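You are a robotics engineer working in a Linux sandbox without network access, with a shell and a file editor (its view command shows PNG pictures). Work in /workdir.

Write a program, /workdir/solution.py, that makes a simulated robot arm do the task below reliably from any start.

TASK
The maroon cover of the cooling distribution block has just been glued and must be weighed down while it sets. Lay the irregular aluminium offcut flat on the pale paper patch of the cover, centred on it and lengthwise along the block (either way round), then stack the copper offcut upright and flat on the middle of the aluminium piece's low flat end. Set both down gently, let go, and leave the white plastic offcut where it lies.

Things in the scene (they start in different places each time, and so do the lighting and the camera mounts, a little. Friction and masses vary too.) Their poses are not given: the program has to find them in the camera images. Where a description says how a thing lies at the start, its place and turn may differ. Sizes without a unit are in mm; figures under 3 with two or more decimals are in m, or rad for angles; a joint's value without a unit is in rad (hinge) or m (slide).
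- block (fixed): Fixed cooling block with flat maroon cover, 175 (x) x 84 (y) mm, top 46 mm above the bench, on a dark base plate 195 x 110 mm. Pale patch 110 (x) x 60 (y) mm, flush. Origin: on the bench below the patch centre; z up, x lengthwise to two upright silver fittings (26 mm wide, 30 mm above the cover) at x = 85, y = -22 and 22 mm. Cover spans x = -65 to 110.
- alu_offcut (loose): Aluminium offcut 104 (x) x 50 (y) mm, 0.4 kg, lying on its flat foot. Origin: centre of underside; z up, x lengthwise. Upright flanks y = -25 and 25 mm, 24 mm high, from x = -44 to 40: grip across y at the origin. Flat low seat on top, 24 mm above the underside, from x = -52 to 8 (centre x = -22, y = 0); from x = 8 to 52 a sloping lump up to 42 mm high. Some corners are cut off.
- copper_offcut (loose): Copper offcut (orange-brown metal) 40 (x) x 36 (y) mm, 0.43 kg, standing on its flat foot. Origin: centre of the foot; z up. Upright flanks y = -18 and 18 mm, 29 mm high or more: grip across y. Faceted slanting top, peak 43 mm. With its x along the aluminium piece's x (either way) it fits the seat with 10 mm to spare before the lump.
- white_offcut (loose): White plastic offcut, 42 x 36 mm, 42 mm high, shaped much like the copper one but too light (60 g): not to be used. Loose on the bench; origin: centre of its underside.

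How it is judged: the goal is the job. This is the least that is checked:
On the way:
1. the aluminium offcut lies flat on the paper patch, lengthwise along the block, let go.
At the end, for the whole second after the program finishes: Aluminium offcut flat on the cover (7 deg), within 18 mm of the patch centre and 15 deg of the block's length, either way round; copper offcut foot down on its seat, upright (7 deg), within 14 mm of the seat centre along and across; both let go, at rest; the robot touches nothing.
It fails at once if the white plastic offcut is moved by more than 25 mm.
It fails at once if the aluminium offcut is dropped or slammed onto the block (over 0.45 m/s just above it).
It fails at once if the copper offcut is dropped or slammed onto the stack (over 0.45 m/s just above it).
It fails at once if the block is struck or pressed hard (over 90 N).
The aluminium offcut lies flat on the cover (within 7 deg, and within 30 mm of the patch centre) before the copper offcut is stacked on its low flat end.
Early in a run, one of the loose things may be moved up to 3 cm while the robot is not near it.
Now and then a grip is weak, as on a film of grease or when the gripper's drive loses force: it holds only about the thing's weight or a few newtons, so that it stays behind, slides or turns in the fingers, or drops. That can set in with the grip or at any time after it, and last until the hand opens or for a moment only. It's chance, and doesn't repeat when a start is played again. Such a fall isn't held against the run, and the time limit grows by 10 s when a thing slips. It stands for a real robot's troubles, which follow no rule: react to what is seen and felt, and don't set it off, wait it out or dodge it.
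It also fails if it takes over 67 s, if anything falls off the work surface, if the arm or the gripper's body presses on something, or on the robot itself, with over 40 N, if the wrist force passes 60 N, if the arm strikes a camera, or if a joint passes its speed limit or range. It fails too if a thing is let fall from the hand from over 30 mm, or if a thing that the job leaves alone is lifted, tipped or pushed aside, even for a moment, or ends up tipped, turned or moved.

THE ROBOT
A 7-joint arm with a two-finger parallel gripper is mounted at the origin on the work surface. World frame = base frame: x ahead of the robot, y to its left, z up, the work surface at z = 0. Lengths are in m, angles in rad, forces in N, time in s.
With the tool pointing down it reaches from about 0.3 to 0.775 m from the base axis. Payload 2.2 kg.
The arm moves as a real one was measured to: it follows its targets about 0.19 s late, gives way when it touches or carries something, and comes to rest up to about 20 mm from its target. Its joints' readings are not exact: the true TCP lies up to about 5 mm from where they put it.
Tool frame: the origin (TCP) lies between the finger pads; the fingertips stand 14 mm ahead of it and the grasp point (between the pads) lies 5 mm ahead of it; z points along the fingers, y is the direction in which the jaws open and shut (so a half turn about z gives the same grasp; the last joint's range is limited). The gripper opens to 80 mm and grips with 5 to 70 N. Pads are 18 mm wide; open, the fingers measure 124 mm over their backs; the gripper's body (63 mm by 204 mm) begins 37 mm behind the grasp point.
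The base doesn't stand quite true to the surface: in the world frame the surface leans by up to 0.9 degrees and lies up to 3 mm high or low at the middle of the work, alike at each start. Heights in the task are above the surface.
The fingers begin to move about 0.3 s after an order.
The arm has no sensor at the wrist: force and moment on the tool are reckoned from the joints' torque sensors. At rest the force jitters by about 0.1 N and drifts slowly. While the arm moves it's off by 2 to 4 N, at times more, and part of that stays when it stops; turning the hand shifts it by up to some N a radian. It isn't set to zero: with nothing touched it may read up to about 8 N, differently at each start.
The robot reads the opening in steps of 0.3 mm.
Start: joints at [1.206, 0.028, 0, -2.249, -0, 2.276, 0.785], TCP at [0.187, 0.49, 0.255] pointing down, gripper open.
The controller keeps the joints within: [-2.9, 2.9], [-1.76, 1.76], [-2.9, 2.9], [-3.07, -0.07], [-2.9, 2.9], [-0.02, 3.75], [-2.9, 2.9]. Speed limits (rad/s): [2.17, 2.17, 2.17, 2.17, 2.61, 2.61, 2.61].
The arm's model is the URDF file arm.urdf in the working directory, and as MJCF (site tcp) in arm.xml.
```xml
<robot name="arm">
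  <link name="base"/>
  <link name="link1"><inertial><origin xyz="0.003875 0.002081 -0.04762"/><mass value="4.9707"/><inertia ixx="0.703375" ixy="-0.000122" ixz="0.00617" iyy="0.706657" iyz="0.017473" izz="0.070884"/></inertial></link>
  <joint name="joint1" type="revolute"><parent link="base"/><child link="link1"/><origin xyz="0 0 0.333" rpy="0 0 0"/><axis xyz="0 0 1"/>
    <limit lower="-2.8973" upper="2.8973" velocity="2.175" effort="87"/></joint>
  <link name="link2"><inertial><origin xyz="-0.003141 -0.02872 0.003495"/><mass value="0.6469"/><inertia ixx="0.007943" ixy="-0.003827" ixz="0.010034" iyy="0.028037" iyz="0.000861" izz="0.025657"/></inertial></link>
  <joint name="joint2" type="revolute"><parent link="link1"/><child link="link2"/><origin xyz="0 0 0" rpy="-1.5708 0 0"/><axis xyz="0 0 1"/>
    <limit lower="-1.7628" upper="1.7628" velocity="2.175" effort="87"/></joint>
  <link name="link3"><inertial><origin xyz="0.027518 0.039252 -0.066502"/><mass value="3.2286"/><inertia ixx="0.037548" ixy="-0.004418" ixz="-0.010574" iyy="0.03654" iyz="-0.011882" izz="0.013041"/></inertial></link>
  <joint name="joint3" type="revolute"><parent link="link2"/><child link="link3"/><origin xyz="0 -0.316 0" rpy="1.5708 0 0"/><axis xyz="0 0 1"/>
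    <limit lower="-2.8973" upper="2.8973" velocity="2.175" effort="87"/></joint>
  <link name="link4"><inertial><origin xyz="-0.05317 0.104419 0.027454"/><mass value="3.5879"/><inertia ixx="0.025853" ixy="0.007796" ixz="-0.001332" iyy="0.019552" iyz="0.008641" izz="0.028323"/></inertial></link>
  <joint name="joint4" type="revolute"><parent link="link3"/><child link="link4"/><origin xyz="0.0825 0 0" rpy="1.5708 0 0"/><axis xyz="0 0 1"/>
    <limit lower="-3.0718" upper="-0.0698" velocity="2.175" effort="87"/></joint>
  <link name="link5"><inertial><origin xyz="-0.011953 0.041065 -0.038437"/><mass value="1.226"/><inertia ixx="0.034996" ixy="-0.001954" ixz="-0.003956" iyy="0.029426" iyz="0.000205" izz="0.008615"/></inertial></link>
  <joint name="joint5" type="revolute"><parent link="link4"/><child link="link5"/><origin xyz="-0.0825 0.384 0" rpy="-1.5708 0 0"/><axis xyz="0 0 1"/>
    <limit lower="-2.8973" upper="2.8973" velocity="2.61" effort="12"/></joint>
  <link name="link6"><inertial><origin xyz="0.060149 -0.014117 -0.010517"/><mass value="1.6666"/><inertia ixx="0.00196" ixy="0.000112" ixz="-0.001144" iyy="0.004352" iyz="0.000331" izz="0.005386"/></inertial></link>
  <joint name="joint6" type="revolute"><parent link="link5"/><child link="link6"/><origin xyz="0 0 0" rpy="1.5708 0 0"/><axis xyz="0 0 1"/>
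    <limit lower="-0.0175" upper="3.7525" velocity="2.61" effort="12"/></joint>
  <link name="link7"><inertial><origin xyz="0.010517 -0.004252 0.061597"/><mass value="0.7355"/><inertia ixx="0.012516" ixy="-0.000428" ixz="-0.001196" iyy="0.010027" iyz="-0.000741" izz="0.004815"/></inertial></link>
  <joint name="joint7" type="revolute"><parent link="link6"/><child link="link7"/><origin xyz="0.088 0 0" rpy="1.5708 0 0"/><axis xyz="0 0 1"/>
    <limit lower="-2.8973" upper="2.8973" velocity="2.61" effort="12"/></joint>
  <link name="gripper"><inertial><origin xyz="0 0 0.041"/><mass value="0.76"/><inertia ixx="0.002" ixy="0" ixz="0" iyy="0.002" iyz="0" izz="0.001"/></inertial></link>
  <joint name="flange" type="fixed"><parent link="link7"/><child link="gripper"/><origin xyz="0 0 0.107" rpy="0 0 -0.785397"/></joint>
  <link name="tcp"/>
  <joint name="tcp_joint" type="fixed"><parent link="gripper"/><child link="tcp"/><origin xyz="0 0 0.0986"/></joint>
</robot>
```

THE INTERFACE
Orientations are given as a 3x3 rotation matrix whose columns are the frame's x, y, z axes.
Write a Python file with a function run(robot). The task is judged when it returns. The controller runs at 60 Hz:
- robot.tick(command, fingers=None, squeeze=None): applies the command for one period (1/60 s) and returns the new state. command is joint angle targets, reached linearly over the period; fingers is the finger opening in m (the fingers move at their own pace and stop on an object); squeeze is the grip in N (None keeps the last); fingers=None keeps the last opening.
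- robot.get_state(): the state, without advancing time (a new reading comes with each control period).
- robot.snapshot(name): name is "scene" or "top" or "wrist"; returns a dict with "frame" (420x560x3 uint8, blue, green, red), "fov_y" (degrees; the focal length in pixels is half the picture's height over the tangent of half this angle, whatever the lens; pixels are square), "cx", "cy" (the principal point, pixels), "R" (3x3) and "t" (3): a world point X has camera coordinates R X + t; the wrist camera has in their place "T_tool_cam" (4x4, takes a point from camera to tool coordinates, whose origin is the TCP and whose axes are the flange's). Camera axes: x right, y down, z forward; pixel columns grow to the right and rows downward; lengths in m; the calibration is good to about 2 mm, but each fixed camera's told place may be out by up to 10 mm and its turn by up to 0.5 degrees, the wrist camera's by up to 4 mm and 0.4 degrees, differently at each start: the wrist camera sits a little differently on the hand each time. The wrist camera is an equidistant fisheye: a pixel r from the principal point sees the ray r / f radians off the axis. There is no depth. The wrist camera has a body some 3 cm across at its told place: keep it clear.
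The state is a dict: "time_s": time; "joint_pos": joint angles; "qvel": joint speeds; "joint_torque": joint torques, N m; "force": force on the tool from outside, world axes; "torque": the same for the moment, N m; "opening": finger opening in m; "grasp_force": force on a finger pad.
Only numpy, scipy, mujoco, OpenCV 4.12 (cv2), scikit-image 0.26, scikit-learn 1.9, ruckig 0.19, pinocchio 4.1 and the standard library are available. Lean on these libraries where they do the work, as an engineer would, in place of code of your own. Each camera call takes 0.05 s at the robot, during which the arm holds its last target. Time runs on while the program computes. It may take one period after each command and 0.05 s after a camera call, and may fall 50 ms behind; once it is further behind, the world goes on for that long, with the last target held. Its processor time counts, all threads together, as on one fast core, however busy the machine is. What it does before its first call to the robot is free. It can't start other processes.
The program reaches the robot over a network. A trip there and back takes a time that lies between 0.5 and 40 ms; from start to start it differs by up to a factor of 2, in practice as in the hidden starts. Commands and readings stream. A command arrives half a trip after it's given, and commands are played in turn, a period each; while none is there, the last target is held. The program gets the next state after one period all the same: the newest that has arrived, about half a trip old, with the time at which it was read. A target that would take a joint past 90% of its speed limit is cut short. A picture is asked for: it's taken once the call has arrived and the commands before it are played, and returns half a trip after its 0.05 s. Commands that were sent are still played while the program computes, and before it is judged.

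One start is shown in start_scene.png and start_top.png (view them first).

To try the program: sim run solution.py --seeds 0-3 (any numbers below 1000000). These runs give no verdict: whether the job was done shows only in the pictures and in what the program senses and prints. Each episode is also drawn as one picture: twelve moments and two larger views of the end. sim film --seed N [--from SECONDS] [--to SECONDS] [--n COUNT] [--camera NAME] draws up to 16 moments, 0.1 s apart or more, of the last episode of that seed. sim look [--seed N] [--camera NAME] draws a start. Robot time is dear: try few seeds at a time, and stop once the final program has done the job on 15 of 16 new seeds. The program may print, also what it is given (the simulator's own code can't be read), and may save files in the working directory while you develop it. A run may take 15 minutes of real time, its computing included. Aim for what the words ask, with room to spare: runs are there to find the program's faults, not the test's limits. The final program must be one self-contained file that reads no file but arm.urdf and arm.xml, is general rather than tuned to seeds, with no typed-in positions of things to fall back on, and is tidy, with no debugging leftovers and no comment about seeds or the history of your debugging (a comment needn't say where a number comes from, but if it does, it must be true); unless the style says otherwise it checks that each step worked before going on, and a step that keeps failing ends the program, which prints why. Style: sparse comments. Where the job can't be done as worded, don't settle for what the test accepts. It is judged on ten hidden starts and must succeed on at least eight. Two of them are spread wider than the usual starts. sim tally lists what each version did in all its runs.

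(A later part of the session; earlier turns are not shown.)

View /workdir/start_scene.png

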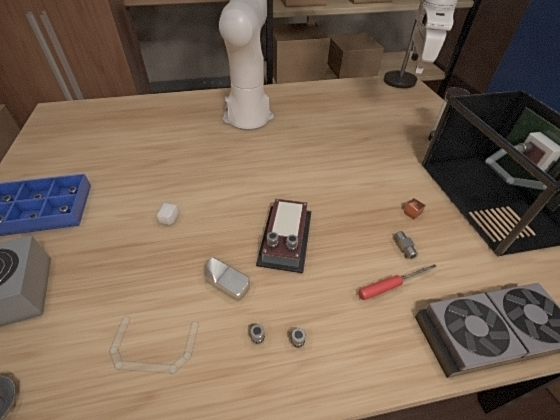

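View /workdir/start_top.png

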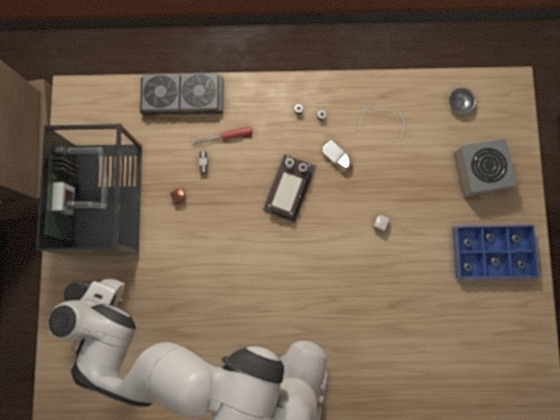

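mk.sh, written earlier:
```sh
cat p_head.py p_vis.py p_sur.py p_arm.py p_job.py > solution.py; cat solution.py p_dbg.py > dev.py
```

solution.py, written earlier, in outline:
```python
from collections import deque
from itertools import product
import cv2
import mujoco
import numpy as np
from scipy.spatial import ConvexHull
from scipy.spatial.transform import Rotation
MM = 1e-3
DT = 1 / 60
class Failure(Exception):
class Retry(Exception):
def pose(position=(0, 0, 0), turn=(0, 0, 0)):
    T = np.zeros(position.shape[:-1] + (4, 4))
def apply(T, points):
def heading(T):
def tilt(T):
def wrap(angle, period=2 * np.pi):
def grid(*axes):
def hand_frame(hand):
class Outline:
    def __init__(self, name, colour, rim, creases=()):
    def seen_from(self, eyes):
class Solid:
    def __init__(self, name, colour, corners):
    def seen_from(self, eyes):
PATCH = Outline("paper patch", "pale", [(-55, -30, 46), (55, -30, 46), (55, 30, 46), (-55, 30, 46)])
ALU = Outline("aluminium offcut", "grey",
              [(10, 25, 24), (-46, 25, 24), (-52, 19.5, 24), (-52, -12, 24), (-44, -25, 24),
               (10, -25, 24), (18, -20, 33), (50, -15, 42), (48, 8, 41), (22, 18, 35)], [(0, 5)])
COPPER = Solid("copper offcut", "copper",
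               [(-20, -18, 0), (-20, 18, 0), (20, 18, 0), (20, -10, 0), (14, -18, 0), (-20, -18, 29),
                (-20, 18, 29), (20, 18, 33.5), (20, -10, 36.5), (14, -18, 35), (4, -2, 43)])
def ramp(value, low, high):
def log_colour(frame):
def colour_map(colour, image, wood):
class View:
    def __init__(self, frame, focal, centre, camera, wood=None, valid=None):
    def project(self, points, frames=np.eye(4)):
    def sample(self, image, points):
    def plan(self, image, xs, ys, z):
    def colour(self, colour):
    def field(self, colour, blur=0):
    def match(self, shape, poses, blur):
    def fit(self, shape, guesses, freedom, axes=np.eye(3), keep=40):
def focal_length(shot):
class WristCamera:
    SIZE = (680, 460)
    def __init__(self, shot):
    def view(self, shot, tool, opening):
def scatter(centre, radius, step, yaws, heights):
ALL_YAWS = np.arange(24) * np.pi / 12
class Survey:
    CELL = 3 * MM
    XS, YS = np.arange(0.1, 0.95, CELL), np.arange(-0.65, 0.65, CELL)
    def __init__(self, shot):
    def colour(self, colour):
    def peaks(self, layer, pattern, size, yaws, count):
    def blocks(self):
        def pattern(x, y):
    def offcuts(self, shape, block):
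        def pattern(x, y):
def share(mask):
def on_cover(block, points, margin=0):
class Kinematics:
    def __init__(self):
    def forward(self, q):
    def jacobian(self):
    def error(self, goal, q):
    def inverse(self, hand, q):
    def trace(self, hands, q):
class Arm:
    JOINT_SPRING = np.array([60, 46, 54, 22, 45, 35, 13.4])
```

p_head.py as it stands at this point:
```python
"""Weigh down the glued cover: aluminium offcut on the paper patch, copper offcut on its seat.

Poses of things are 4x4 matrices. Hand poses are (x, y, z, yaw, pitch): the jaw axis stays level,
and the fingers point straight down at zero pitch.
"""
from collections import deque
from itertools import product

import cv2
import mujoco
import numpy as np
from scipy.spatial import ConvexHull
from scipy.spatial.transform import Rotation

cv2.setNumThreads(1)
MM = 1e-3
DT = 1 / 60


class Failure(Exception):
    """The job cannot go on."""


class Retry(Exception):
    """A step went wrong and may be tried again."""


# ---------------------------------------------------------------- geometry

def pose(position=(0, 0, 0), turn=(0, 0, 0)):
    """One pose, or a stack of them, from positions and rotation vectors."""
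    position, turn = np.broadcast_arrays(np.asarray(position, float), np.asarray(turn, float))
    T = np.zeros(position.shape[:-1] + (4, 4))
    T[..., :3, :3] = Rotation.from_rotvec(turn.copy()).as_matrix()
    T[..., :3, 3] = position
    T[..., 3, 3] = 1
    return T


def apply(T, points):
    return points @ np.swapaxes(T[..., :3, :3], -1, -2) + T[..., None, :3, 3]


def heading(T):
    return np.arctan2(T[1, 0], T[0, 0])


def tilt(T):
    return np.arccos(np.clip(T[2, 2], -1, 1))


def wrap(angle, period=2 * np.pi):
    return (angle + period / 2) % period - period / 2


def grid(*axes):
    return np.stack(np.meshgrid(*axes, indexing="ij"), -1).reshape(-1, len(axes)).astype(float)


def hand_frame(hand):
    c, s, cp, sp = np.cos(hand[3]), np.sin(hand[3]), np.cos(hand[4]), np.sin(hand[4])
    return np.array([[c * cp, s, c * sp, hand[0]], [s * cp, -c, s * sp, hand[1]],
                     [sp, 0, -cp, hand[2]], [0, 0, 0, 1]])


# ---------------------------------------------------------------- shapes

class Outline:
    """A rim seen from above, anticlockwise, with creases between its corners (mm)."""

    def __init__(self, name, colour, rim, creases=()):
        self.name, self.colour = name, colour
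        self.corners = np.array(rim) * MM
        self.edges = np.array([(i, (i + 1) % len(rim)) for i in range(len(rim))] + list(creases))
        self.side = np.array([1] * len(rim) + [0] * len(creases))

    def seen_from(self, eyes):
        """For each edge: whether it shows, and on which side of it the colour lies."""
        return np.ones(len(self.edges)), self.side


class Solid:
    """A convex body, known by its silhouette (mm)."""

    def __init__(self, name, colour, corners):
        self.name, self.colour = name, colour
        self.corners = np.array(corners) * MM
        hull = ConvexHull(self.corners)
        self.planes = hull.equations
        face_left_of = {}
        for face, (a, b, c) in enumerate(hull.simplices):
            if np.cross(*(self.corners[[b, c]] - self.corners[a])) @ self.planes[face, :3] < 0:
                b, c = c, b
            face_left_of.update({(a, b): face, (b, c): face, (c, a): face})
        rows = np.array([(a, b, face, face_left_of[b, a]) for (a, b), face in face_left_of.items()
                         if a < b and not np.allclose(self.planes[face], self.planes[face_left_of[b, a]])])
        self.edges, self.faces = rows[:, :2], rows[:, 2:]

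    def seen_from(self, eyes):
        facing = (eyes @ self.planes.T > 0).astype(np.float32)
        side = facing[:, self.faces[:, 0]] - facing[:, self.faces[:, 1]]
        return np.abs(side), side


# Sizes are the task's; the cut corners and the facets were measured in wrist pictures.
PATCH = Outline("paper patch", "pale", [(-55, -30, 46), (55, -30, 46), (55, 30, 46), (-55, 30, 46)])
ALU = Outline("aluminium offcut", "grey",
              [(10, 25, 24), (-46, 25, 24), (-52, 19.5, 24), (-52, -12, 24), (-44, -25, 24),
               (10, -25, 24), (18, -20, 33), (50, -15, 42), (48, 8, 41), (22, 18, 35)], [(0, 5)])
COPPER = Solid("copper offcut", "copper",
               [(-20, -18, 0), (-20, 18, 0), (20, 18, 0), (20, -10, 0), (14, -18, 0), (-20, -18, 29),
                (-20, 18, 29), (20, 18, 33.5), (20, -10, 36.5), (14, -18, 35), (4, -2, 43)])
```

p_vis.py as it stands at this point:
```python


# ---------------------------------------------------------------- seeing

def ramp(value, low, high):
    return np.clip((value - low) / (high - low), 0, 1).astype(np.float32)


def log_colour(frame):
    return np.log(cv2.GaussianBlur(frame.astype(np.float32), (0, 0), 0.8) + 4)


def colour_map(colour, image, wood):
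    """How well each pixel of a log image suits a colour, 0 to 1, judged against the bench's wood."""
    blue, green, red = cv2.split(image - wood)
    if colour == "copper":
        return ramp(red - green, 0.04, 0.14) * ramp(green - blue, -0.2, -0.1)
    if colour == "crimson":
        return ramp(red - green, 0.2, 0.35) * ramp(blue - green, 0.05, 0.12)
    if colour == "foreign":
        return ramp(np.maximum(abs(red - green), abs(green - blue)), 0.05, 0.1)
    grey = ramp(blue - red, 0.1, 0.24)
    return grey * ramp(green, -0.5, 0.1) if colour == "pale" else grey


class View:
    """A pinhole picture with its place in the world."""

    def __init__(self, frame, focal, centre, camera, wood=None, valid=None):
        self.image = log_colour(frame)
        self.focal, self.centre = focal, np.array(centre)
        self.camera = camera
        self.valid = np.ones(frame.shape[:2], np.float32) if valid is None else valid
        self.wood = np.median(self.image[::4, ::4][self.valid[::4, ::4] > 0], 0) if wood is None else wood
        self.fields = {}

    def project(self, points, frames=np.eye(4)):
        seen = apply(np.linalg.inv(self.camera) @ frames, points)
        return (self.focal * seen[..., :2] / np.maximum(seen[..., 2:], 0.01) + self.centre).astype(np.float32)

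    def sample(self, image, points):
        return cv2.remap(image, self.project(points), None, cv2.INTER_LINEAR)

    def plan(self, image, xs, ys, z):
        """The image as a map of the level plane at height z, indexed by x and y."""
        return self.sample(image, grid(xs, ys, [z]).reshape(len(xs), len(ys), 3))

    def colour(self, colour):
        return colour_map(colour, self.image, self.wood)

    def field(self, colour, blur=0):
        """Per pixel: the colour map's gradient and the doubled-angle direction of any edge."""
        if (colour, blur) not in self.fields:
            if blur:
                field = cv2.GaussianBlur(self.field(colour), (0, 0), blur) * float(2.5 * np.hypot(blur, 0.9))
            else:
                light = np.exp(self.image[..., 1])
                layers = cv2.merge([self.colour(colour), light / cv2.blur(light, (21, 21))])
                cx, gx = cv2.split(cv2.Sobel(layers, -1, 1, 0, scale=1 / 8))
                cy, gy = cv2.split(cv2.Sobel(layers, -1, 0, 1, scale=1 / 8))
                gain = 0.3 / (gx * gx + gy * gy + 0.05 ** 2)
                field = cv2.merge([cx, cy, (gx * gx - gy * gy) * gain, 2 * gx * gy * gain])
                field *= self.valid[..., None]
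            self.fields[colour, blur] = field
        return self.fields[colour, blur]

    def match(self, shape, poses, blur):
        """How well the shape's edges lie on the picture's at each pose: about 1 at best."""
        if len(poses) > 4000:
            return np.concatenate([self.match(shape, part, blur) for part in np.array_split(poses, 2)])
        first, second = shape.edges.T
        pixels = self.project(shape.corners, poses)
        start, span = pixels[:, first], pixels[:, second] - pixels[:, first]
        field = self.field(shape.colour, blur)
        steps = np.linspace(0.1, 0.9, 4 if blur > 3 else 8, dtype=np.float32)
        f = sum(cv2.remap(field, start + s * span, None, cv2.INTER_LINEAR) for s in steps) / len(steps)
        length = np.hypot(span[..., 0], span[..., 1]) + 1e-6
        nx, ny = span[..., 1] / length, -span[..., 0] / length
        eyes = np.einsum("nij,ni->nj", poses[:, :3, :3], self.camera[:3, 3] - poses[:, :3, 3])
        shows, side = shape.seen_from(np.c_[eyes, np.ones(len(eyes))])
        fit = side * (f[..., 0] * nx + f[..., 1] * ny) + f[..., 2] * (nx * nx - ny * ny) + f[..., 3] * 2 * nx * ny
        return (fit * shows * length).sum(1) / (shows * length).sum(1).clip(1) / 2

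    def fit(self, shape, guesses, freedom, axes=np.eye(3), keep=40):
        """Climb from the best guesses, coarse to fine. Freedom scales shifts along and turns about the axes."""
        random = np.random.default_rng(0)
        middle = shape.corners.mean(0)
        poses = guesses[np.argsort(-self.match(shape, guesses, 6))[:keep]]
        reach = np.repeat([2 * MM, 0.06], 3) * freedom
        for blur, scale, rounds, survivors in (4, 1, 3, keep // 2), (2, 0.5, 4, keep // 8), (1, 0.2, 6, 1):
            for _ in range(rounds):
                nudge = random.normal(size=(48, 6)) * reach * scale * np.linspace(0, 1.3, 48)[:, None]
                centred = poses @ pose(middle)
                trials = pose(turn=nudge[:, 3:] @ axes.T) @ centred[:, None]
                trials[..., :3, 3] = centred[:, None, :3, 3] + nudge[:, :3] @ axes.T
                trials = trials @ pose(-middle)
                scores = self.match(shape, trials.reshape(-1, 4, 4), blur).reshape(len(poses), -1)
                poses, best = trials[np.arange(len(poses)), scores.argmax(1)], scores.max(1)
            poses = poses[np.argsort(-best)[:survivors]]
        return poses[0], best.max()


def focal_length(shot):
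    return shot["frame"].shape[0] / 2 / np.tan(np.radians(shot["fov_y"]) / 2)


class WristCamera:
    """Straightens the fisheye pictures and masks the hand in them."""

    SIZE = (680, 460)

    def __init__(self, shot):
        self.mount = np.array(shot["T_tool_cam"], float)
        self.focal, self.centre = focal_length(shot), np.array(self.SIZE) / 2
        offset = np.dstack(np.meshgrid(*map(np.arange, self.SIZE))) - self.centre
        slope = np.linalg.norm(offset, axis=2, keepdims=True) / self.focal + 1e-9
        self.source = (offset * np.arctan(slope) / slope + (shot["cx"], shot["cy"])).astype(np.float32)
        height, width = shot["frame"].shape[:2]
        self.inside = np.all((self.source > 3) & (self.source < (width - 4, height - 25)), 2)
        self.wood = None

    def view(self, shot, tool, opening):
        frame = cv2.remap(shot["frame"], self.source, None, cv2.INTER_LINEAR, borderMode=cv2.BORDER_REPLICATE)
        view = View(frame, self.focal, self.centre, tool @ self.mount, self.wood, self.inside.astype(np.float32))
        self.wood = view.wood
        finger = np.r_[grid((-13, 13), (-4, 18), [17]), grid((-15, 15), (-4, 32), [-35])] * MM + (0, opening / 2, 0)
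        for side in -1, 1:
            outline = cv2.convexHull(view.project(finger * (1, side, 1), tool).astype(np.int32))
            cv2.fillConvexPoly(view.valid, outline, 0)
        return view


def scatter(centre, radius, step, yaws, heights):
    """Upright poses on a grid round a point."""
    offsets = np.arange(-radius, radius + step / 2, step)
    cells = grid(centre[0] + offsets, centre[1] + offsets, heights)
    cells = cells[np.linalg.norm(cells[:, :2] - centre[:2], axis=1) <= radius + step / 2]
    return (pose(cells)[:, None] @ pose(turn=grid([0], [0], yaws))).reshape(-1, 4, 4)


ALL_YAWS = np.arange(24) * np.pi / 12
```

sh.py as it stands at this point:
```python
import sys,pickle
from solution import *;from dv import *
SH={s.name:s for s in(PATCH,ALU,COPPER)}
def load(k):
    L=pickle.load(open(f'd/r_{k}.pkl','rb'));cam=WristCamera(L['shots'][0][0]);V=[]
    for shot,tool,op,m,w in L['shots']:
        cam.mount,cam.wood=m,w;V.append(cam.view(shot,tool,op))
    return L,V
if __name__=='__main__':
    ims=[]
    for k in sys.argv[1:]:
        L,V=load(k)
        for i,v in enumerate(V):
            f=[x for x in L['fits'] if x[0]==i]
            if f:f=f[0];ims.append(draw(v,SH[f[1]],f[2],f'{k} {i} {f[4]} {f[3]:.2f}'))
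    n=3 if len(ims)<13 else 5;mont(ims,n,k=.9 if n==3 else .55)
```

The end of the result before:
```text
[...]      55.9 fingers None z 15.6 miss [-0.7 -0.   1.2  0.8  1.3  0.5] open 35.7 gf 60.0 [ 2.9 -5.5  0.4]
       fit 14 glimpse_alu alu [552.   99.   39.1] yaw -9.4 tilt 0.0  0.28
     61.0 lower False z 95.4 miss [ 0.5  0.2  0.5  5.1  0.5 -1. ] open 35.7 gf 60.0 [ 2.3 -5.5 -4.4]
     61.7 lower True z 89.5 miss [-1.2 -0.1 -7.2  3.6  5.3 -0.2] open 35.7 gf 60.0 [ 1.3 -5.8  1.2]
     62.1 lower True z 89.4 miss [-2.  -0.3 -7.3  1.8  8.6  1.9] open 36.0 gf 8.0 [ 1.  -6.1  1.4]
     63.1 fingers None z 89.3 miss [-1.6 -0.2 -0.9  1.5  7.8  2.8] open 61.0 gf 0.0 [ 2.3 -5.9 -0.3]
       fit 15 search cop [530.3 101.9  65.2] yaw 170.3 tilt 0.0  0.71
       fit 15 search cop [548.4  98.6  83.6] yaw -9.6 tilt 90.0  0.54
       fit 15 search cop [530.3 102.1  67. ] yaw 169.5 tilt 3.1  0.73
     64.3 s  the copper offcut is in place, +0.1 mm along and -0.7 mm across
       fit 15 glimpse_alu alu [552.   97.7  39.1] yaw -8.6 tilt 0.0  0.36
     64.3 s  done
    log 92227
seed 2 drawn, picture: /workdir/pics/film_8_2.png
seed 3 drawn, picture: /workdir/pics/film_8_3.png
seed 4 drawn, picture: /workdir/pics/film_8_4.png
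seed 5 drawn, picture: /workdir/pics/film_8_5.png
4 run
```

```bash
cd /workdir; cat > v6.py <<'E'
from sh import *
ims=[]
for k,I in((75064,(4,10)),(66408,(4,7)),(92227,(7,)),(53309,(7,))):
    L,V=load(k);B=L['fits'][1][2]
    paper=np.median(V[1].sample(V[1].image,apply(B,grid(np.linspace(-.04,.04,20),np.linspace(-.02,.02,10),[.046]))[None])[0],0);print(k,paper-paper[1],V[1].wood-V[1].wood[1])
    for i in I:
        v=V[i];f=[x for x in L['fits'] if x[0]==i][0];d=v.image-paper
        J=lambda x:cv2.applyColorMap(np.clip(128+x,0,255).astype(np.uint8),cv2.COLORMAP_JET)
        ims+=[x[100:420,220:460] for x in(draw(v,ALU,f[2]),np.clip(np.exp(v.image)-4,0,255).astype('u1'),J((d[...,0]-d[...,1])*1200))]
mont(ims,6,k=1.35)
E
python3 v6.py
```

View /workdir/m.png

```text
75064 [-0.03864145  0.          0.01744938] [-0.20780993  0.          0.18045282]
66408 [-0.03356647  0.          0.02017212] [-0.18531466  0.          0.1714654 ]
92227 [-0.04789352  0.          0.02119064] [-0.1952362   0.          0.15858555]
53309 [-0.04094362  0.          0.02050591] [-0.20114565  0.          0.17412233]
```

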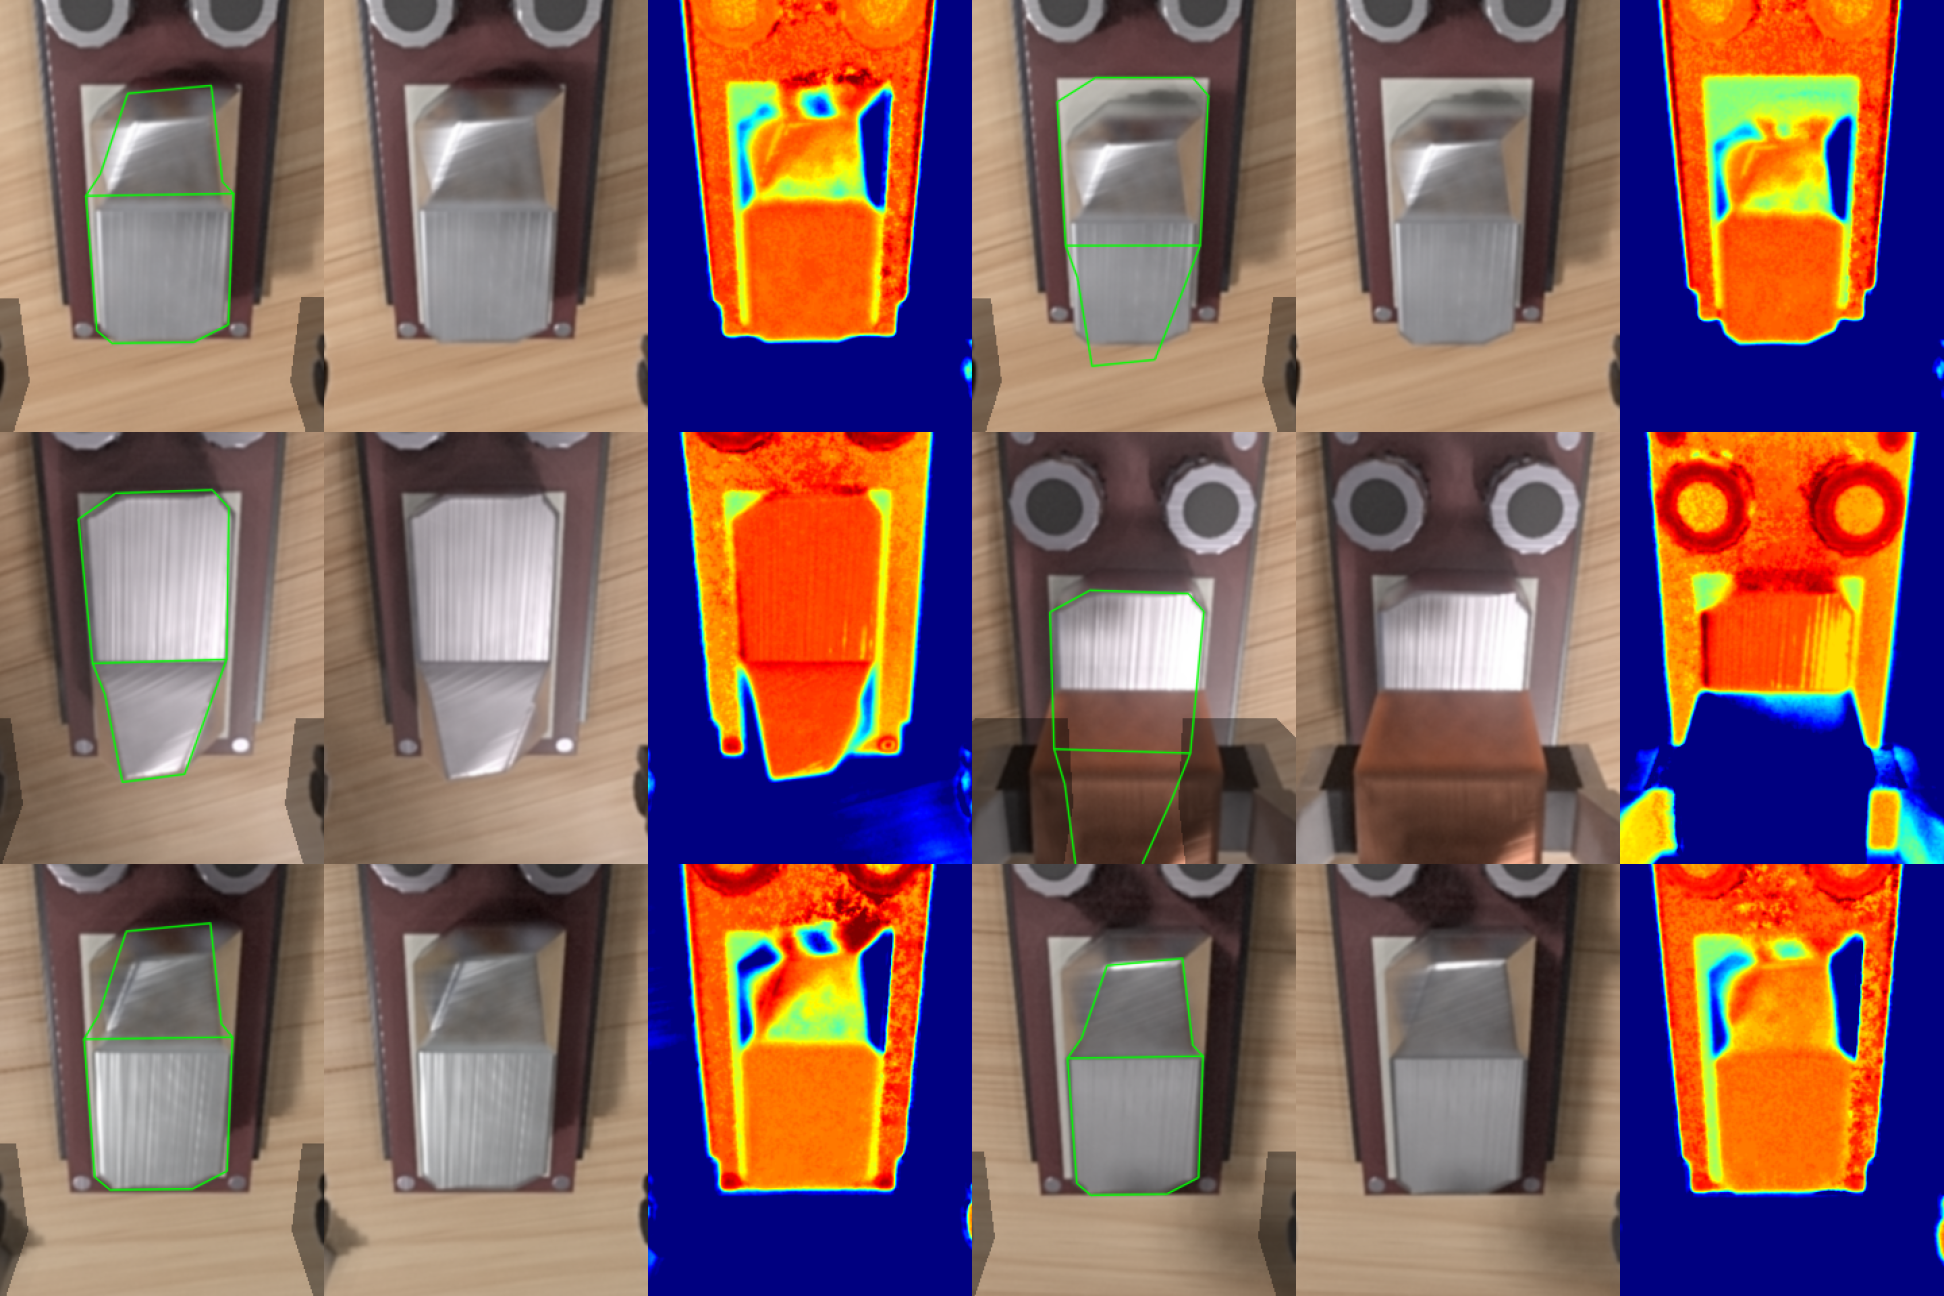

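```bash
cd /workdir; python3 - <<'E'
s=open('p_head.py').read()
a=s.index("# Sizes are");b=s.index("COPPER =")
s=s[:a]+'''# The task's sizes, as their edges appear; cut corners and facets were measured in wrist pictures.
PATCH = Outline("paper patch", "pale", [(-55.5, -30.5, 46), (55.5, -30.5, 46), (55.5, 30.5, 46), (-55.5, 30.5, 46)])
ALU = Outline("aluminium offcut", "aluminium",
              [(10, 24.6, 24), (-46, 24.6, 24), (-51.7, 19.5, 24), (-51.7, -12, 24), (-44, -24.6, 24),
               (10, -24.6, 24), (18, -20, 33), (50, -15, 42), (48, 8, 41), (22, 18, 35)], [(0, 5)])
'''+s[b:]
open('p_head.py','w').write(s)
s=open('p_vis.py').read()
s=s.replace('''    return grey * ramp(green, -0.5''','''    if colour == "aluminium":
        paper = PAPER_TINT * (wood[1] - wood[0])
        return grey * (0.2 + 0.8 * ramp(blue - green - paper, 0.01, 0.04) * ramp(green - red, 0.04, 0.11))
    return grey * ramp(green, -0.5''').replace("def ramp(","PAPER_TINT = 0.79\n\n\ndef ramp(")
open('p_vis.py','w').write(s)
E
sh mk.sh; cat > v7.py <<'E'
from sh import *
import solution as S
ims=[];np.set_printoptions(precision=1,suppress=True)
for k in (75064,66408,92227,53309,93676):
    L,V=load(k);B=V[1].fit(PATCH,L['fits'][1][2][None].repeat(8,0),LEVEL,keep=8)[0];print(k,B[:3,3]*1e3)
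    paper=np.median(V[1].sample(V[1].image,apply(B,grid(np.linspace(-.04,.04,20),np.linspace(-.02,.02,10),[.046]))[None])[0],0)-V[1].wood
    S.PAPER_TINT=float((paper[0]-paper[1])/(V[1].wood[1]-V[1].wood[0]));print(S.PAPER_TINT)
    for i,v in enumerate(V):
        f=[x for x in L['fits'] if x[0]==i][0]
        if i>1 and(f[1]!=ALU.name or f[4] not in('search','pick')):continue
        on=f[2][2,3]>.03 or i<2
        T,s=v.fit(ALU,scatter(f[2][:3,3],.04,.005,ALL_YAWS,[B[2,3]+.046 if on else 0]),(1,1,1-on,0,0,1));print('  ',i,T[:3,3]*1e3,round(np.degrees(heading(T)),1),round(s,2),'was',f[2][:3,3]*1e3,round(f[3],2))
        if i>1:ims+=[draw(v,ALU,T,'%.2f'%s,300)[:,50:250],cv2.getRectSubPix(cv2.cvtColor((v.colour('aluminium')*255).astype('u1'),8),(200,300),tuple(map(float,v.project(ALU.corners,T).mean(0))))]
mont(ims,10)
E
python3 v7.py
```

View /workdir/m.png

```text
75064 [613.1   4.1  -0.7]
0.8140905499458313
   0 [621.1  -0.   45.3] -22.5 0.22 was [618.1  -0.4   1.5] 0.94
   1 [616.9  -2.5  45.3] -27.7 0.23 was [613.4   3.8   1.5] 0.93
   2 [ 455.  -153.8  -10.2] -41.7 0.5 was [ 455.9 -155.1   -5.3] 0.52
   3 [ 453.9 -152.3   -6.6] -42.7 0.43 was [ 455.1 -153.4   -5.3] 0.49
   4 [623.2   1.2  45.3] -17.4 0.32 was [629.7   0.4  54.1] 0.43
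   5 [624.2   3.   45.3] -18.5 0.32 was [629.6  -0.6  52.9] 0.4
   6 [614.1   4.4  45.3] -18.8 0.34 was [607.6   5.2  39.4] 0.4
   7 [609.6   6.5  45.3] -19.1 0.33 was [607.2   6.2  40.2] 0.42
   8 [625.8   2.8  45.3] -19.0 0.39 was [632.   -0.7  54.7] 0.45
   9 [625.8   2.8  45.3] -18.7 0.37 was [632.2  -0.9  53.3] 0.41
   10 [614.    7.1  45.3] -17.7 0.3 was [625.6   1.4  57.6] 0.43
66408 [560.2 -35.8  -2.9]
0.8207717537879944
   0 [563.9 -29.3  43.1] 150.4 0.19 was [561.3 -36.2  -1.6] 0.92
   1 [563.  -41.6  43.1] -28.0 0.21 was [560.6 -35.9  -0.5] 0.9
   2 [ 491.5 -241.9  -12.8] -122.7 0.62 was [ 491.6 -241.5   -9.9] 0.57
   3 [ 490.4 -240.9  -10.7] -122.6 0.53 was [ 491.2 -240.4   -8.1] 0.5
   4 [565.9 -36.   43.1] 161.1 0.4 was [566.1 -36.5  40.3] 0.4
92227 [550.   98.1  -2.3]
0.7547577023506165
   0 [554.  108.9  43.7] 159.4 0.21 was [551.7 101.6  -0.1] 0.95
   1 [554.1  93.3  43.7] -18.6 0.23 was [550.3  98.1  -0.4] 0.94
   2 [ 601.1 -355.6  -12.2] 32.8 0.58 was [ 601.7 -355.1   -8.9] 0.55
   3 [ 599.4 -354.2  -11.3] 33.3 0.5 was [ 600.5 -353.8   -9.2] 0.45
   4 [ 604.9 -362.   -15.7] 33.4 0.61 was [ 606.  -361.6  -10.4] 0.6
   5 [ 604.3 -359.9  -13.8] 33.4 0.59 was [ 605.4 -359.5   -9.5] 0.56
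   6 [ 603.6 -359.   -11.2] 33.5 0.5 was [ 604.6 -358.6   -9.1] 0.46
   7 [557.   98.4  43.7] -9.6 0.4 was [563.7  98.6  52.2] 0.47
   8 [556.6 100.   43.7] -10.6 0.31 was [564.8  98.   51.6] 0.4
   9 [541.6 103.   43.7] -9.9 0.34 was [540.5 102.2  39.2] 0.37
   10 [541.2 102.8  43.7] -10.5 0.37 was [540.7 103.2  40.8] 0.4
   11 [555.9  98.5  43.7] -10.3 0.36 was [551.3  98.4  39.1] 0.45
53309 [492.8  33.2   0.6]
0.7967631816864014
   0 [493.4  33.2  46.6] -3.4 0.21 was [494.4  32.3   2.7] 0.94
   1 [497.1  27.   46.6] -5.7 0.22 was [493.1  33.    2.7] 0.92
   2 [665.1 182.7  -5.1] 89.0 0.58 was [665.9 184.2  -0.4] 0.54
   3 [664.7 182.9  -2.4] 89.6 0.47 was [665.2 184.7   0.8] 0.49
   4 [672.7 182.5  -8.4] 89.5 0.6 was [673.1 184.5  -1.5] 0.55
   5 [671.3 184.2  -5.2] 89.6 0.57 was [671.8 185.7  -0.4] 0.53
   6 [670.7 184.4  -2.3] 89.4 0.47 was [671.1 186.3   0.9] 0.48
   7 [499.   31.9  46.6] 4.0 0.44 was [497.6  31.3  43.1] 0.46
93676 [624.   67.3   2. ]
0.8354601263999939
   0 [624.9  67.6  48. ] 14.7 0.17 was [623.   63.1   4. ] 0.86
   1 [625.4  66.2  48. ] -166.1 0.17 was [624.3  67.1   4.1] 0.85
   2 [412.2 114.9  -8. ] 32.7 0.38 was [413.3 116.6  -4.5] 0.5
   3 [410.7 116.4  -5. ] 33.4 0.34 was [411.7 117.1  -3.7] 0.41
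   5 [628.9  64.   48. ] 21.6 0.32 was [625.7  62.1  42.3] 0.39
```

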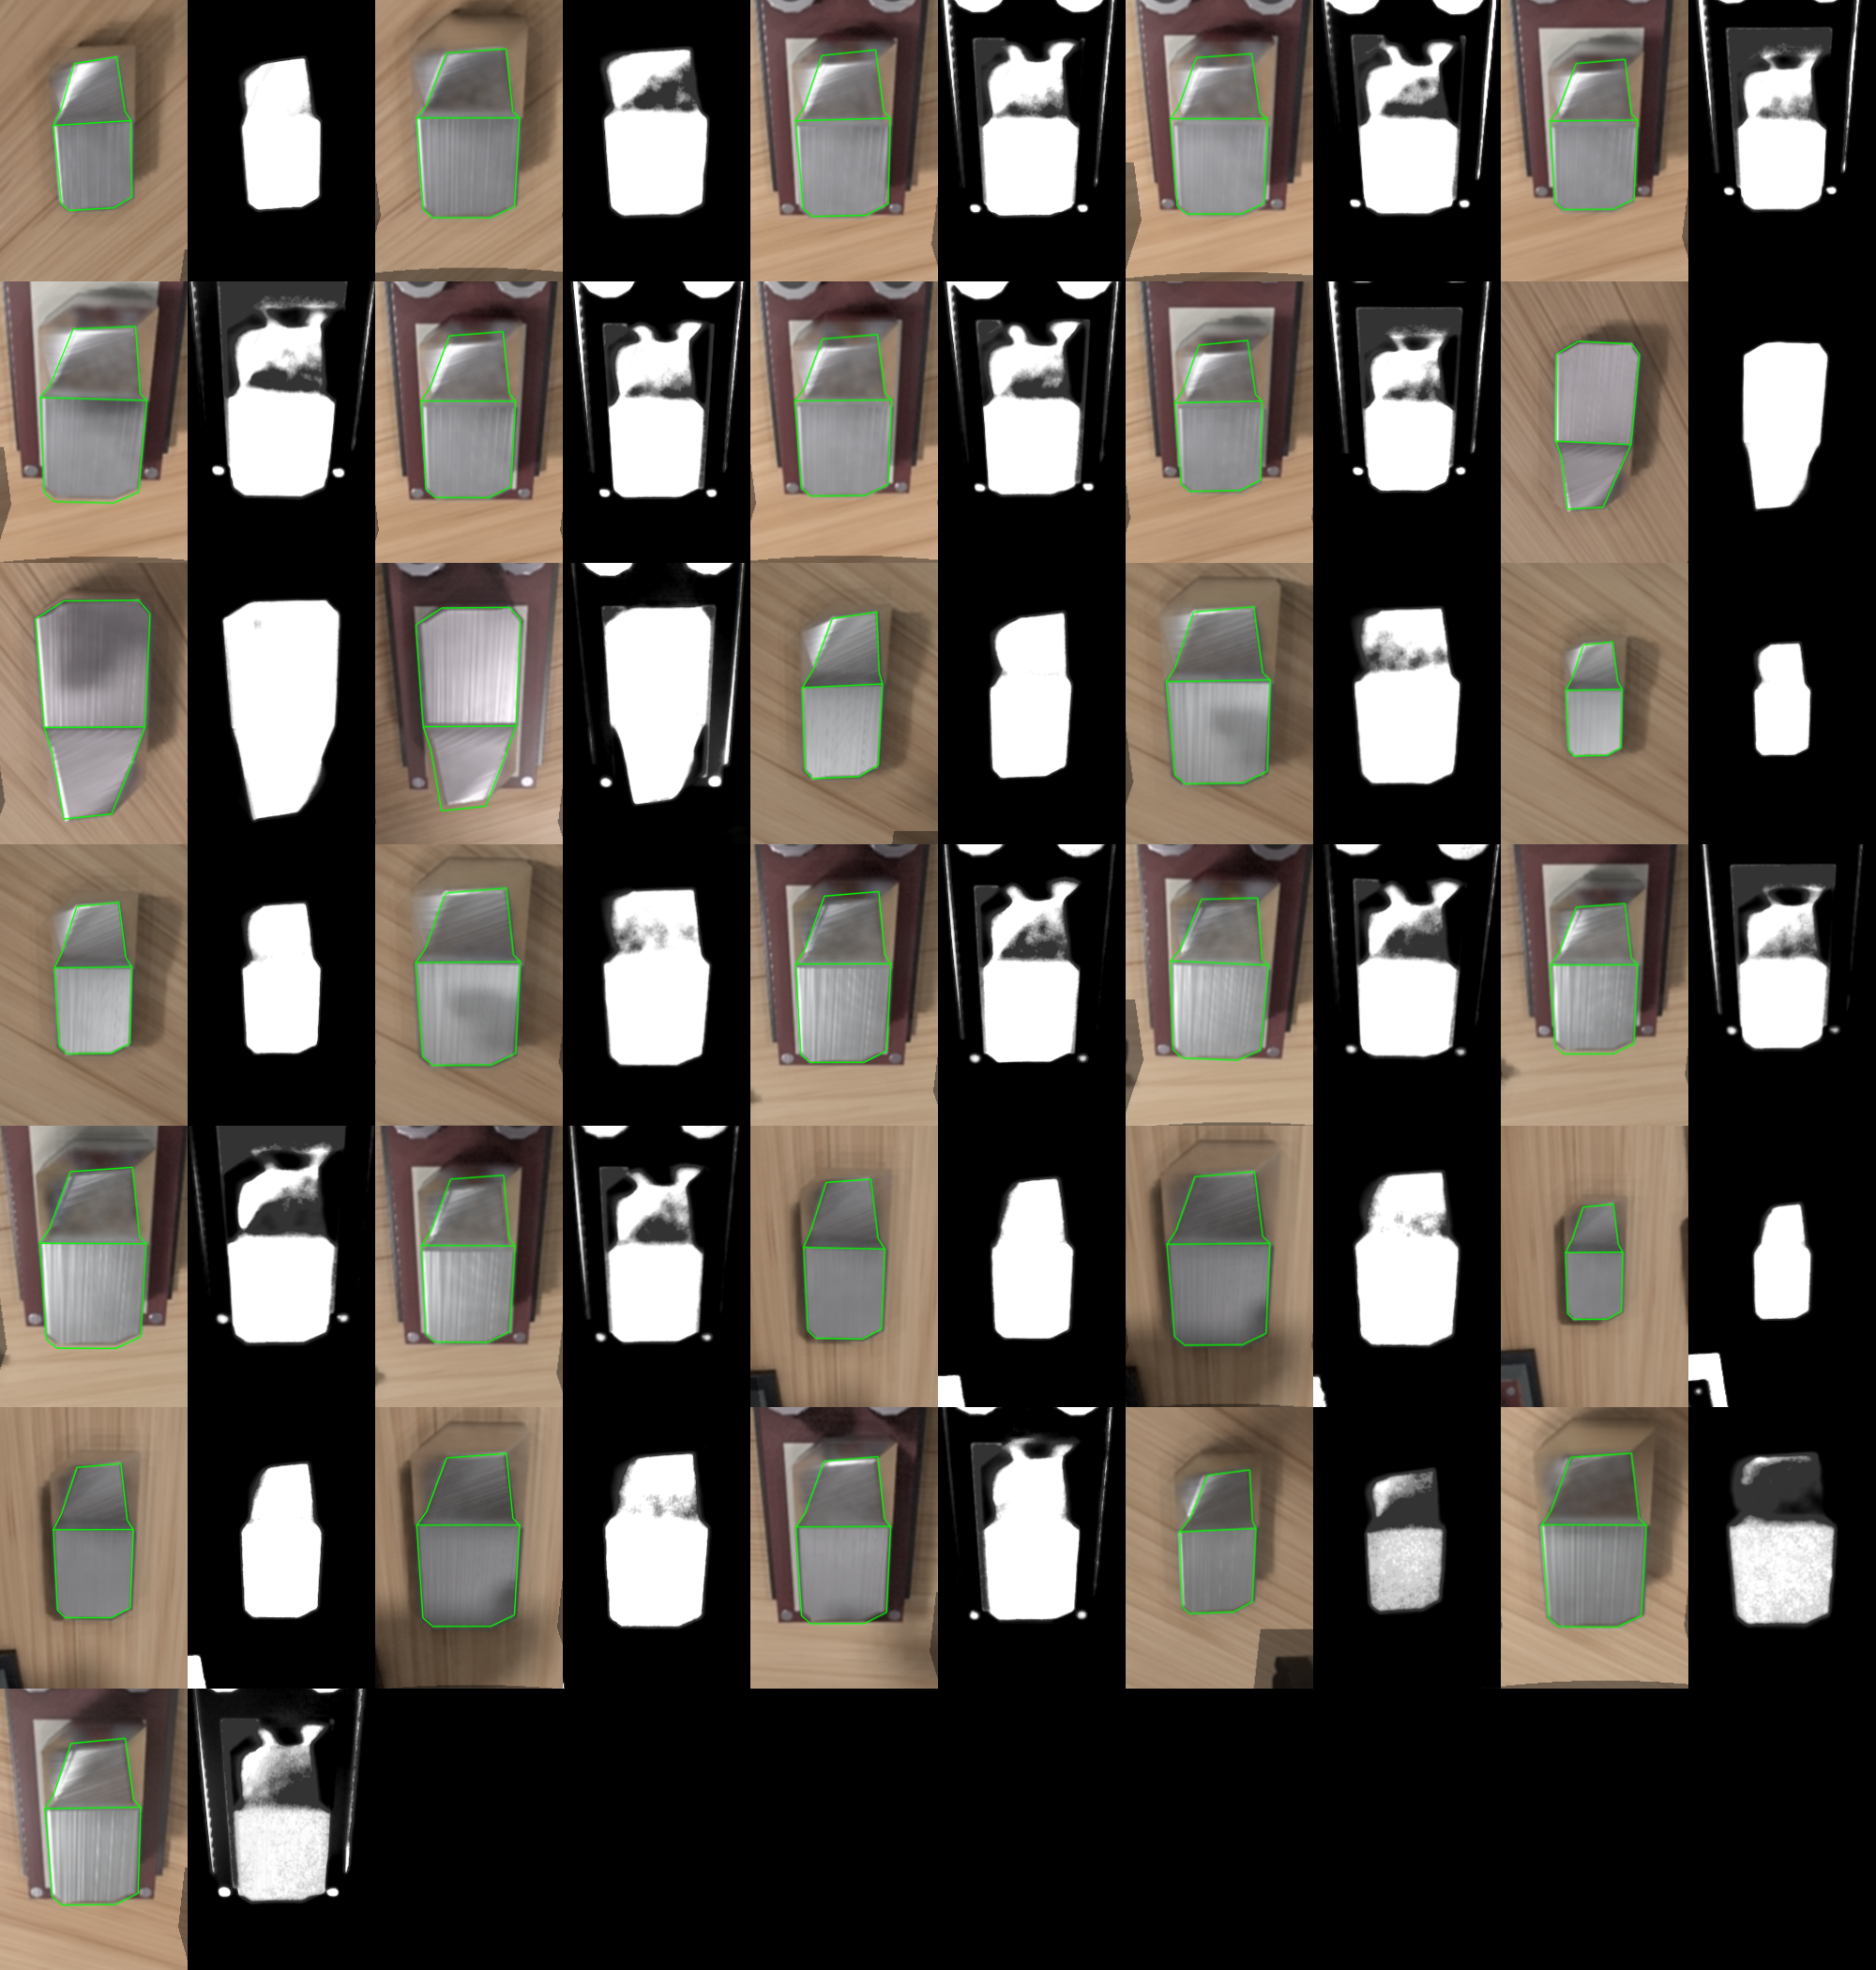

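```bash
cd /workdir; python3 - <<'E'
s=open('p_head.py').read()
a=s.index("ALU = Outline");b=s.index("COPPER =")
s=s[:a]+'''ALU_RIM = [(10, 24.6, 24), (-46, 24.6, 24), (-51.7, 19.5, 24), (-51.7, -12, 24), (-44, -24.6, 24),
           (10, -24.6, 24), (18, -20, 33), (49, -15, 42), (47, 8, 41), (22, 18, 35)]
ALU = Outline("aluminium offcut", "grey", ALU_RIM, [(0, 5)])
ALU_ON_PAPER = Outline(ALU.name, "metal", ALU_RIM, [(0, 5)])
'''+s[b:]
open('p_head.py','w').write(s)
s=open('p_vis.py').read()
s=s.replace("PAPER_TINT = 0.79\n\n\n","")
a=s.index('    if colour == "aluminium"');b=s.index("    return grey * ramp(green, -0.5")
s=s[:a]+'''    if colour == "metal":
        bluer_than_paper = ramp(image[..., 0] - image[..., 1] - paper[0] + paper[1], 0.01, 0.04)
        return grey * (0.2 + 0.8 * cv2.dilate(bluer_than_paper * ramp(green - red, 0.04, 0.11), np.ones((3, 3))))
'''+s[b:]
s=s.replace("def colour_map(colour, image, wood)","def colour_map(colour, image, wood, paper=None)").replace("self.image, self.wood)","self.image, self.wood, self.paper)")
s=s.replace("        self.fields = {}","        self.paper = None\n        self.fields = {}").replace("        self.wood = None\n","        self.wood = self.paper = None\n").replace("self.wood = view.wood\n","self.wood, view.paper = view.wood, self.paper\n")
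open('p_vis.py','w').write(s)
s=open('p_job.py').read()
s=s.replace("                ends = T,","""                middle = apply(T, grid(np.linspace(-40, 40, 17), np.linspace(-20, 20, 9), [46]) * MM)
                self.camera.paper = np.median(view.sample(view.image, middle[None])[0], 0)
                ends = T,""")
open('p_job.py','w').write(s)
s=open('sh.py').read()
s=s.replace("    return L,V","""    B=L['fits'][1][2];paper=np.median(V[1].sample(V[1].image,apply(B,grid(np.linspace(-.04,.04,20),np.linspace(-.02,.02,10),[.046]))[None])[0],0)
    for v in V:v.paper=paper
    return L,V""");open('sh.py','w').write(s)
E
sh mk.sh; cat > v7.py <<'E'
from sh import *
ims=[];np.set_printoptions(precision=1,suppress=True)
for k,dz in ((75064,62-13.7),(66408,59.7-11.2),(92227,60.4-10.4),(53309,64.1-20.2),(93676,61.5-14.8)):
    L,V=load(k);B=V[1].fit(PATCH,L['fits'][1][2][None].repeat(8,0),LEVEL,keep=8)[0];print(k,B[:3,3]*1e3,'bench at alu from touch %.1f'%(B[2,3]*1e3+46-dz))
    for i,v in enumerate(V):
        f=[x for x in L['fits'] if x[0]==i][0]
        if i>1 and(f[1]!=ALU.name or f[4] not in('search','pick')):continue
        on=f[2][2,3]>.03 or i<2
        T,s=v.fit(ALU_ON_PAPER if on else ALU,scatter(f[2][:3,3],.04,.005,ALL_YAWS,[B[2,3]+.046 if on else 0]),(1,1,1-on,0,0,1));print('  ',i,T[:3,3]*1e3,round(np.degrees(heading(T)),1),round(s,2),end=' ')
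        if on:T2,s=v.fit(ALU_ON_PAPER,T[None].repeat(8,0),LEVEL,keep=8);print('free',T2[:3,3]*1e3,round(s,2),end='')
        print()
E
python3 v7.py
```

```text
75064 [613.1   4.1  -0.7] bench at alu from touch -3.0
   0 [621.2  -0.2  45.3] -22.4 0.22 free [619.3   1.3  42.3] 0.22
   1 [617.1  -3.7  45.3] -26.4 0.23 free [617.8  -2.7  48.4] 0.23
   2 [ 456.8 -155.8   -2.9] -42.4 0.53 
   3 [ 456.3 -154.3   -3.3] -42.2 0.48 
   4 [622.6   1.2  45.3] -17.1 0.34 free [619.5   1.9  41.9] 0.37
   5 [623.8   3.4  45.3] -19.0 0.33 free [620.2   5.4  41.8] 0.36
   6 [613.1   4.1  45.3] -17.4 0.34 free [609.4   4.7  41.1] 0.36
   7 [610.5   6.5  45.3] -18.8 0.31 free [609.    5.6  41.3] 0.38
   8 [623.9   4.1  45.3] -18.8 0.39 free [623.6   4.3  44.5] 0.39
   9 [625.7   3.   45.3] -18.9 0.37 free [622.4   5.   41.7] 0.38
   10 [613.1   7.2  45.3] -19.1 0.3 free [610.4   8.7  41.7] 0.33
66408 [560.2 -35.8  -2.9] bench at alu from touch -5.4
   0 [563.3 -28.8  43.1] 150.7 0.2 free [563.2 -28.8  42.2] 0.2
   1 [563.6 -41.9  43.1] -27.9 0.21 free [563.4 -41.9  44.3] 0.21
   2 [ 491.6 -241.2   -8. ] -123.0 0.55 
   3 [ 491.7 -240.    -6.4] -122.8 0.49 
   4 [566.3 -36.8  43.1] 162.9 0.4 free [565.3 -37.8  40.1] 0.48
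92227 [550.   98.1  -2.3] bench at alu from touch -6.3
   0 [553.2 109.3  43.7] 160.1 0.22 free [553.  109.3  42.6] 0.22
   1 [555.1  93.2  43.7] -18.9 0.23 free [555.   93.2  44.9] 0.24
   2 [ 602.1 -354.2   -6.6] 32.4 0.52 
   3 [ 601.8 -352.8   -7.1] 32.5 0.45 
   4 [ 606.8 -360.9   -7.1] 32.8 0.58 
   5 [ 606.1 -359.    -7.4] 32.8 0.53 
   6 [ 605.9 -357.5   -7.1] 33.0 0.45 
   7 [556.5  98.2  43.7] -8.8 0.41 free [555.2  98.2  41.8] 0.43
   8 [556.1 100.7  43.7] -10.8 0.32 free [555.  101.4  41.1] 0.35
   9 [543.2 102.5  43.7] -10.5 0.34 free [541.7 102.1  40. ] 0.38
   10 [542.4 102.7  43.7] -10.6 0.37 free [542.1 103.   42.2] 0.38
   11 [555.1  98.4  43.7] -8.5 0.38 free [552.7  98.7  40.4] 0.41
53309 [492.8  33.2   0.6] bench at alu from touch 2.7
   0 [494.5  33.2  46.6] -3.5 0.22 free [494.7  33.   45.5] 0.22
   1 [497.8  26.2  46.6] -4.3 0.22 free [497.9  27.   48.6] 0.22
   2 [665.9 185.2   1.9] 89.0 0.52 
   3 [665.1 186.2   2.6] 89.3 0.47 
   4 [673.1 185.6   1.9] 89.7 0.54 
   5 [671.8 186.8   2. ] 89.5 0.52 
   6 [671.  187.8   3. ] 89.7 0.47 
   7 [500.1  32.2  46.6] 4.8 0.44 free [500.2  32.2  46.9] 0.44
93676 [624.   67.3   2. ] bench at alu from touch 1.3
   0 [625.   67.6  48. ] 14.7 0.18 free [623.5  66.6  45.4] 0.19
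   1 [629.7  61.2  48. ] 10.7 0.17 free [629.8  61.2  47.8] 0.17
   2 [414.1 117.8  -2.1] 33.6 0.49 
   3 [412.8 117.9  -2. ] 33.6 0.41 
   5 [629.7  64.3  48. ] 21.8 0.33 free [627.   63.6  44.9] 0.34
```

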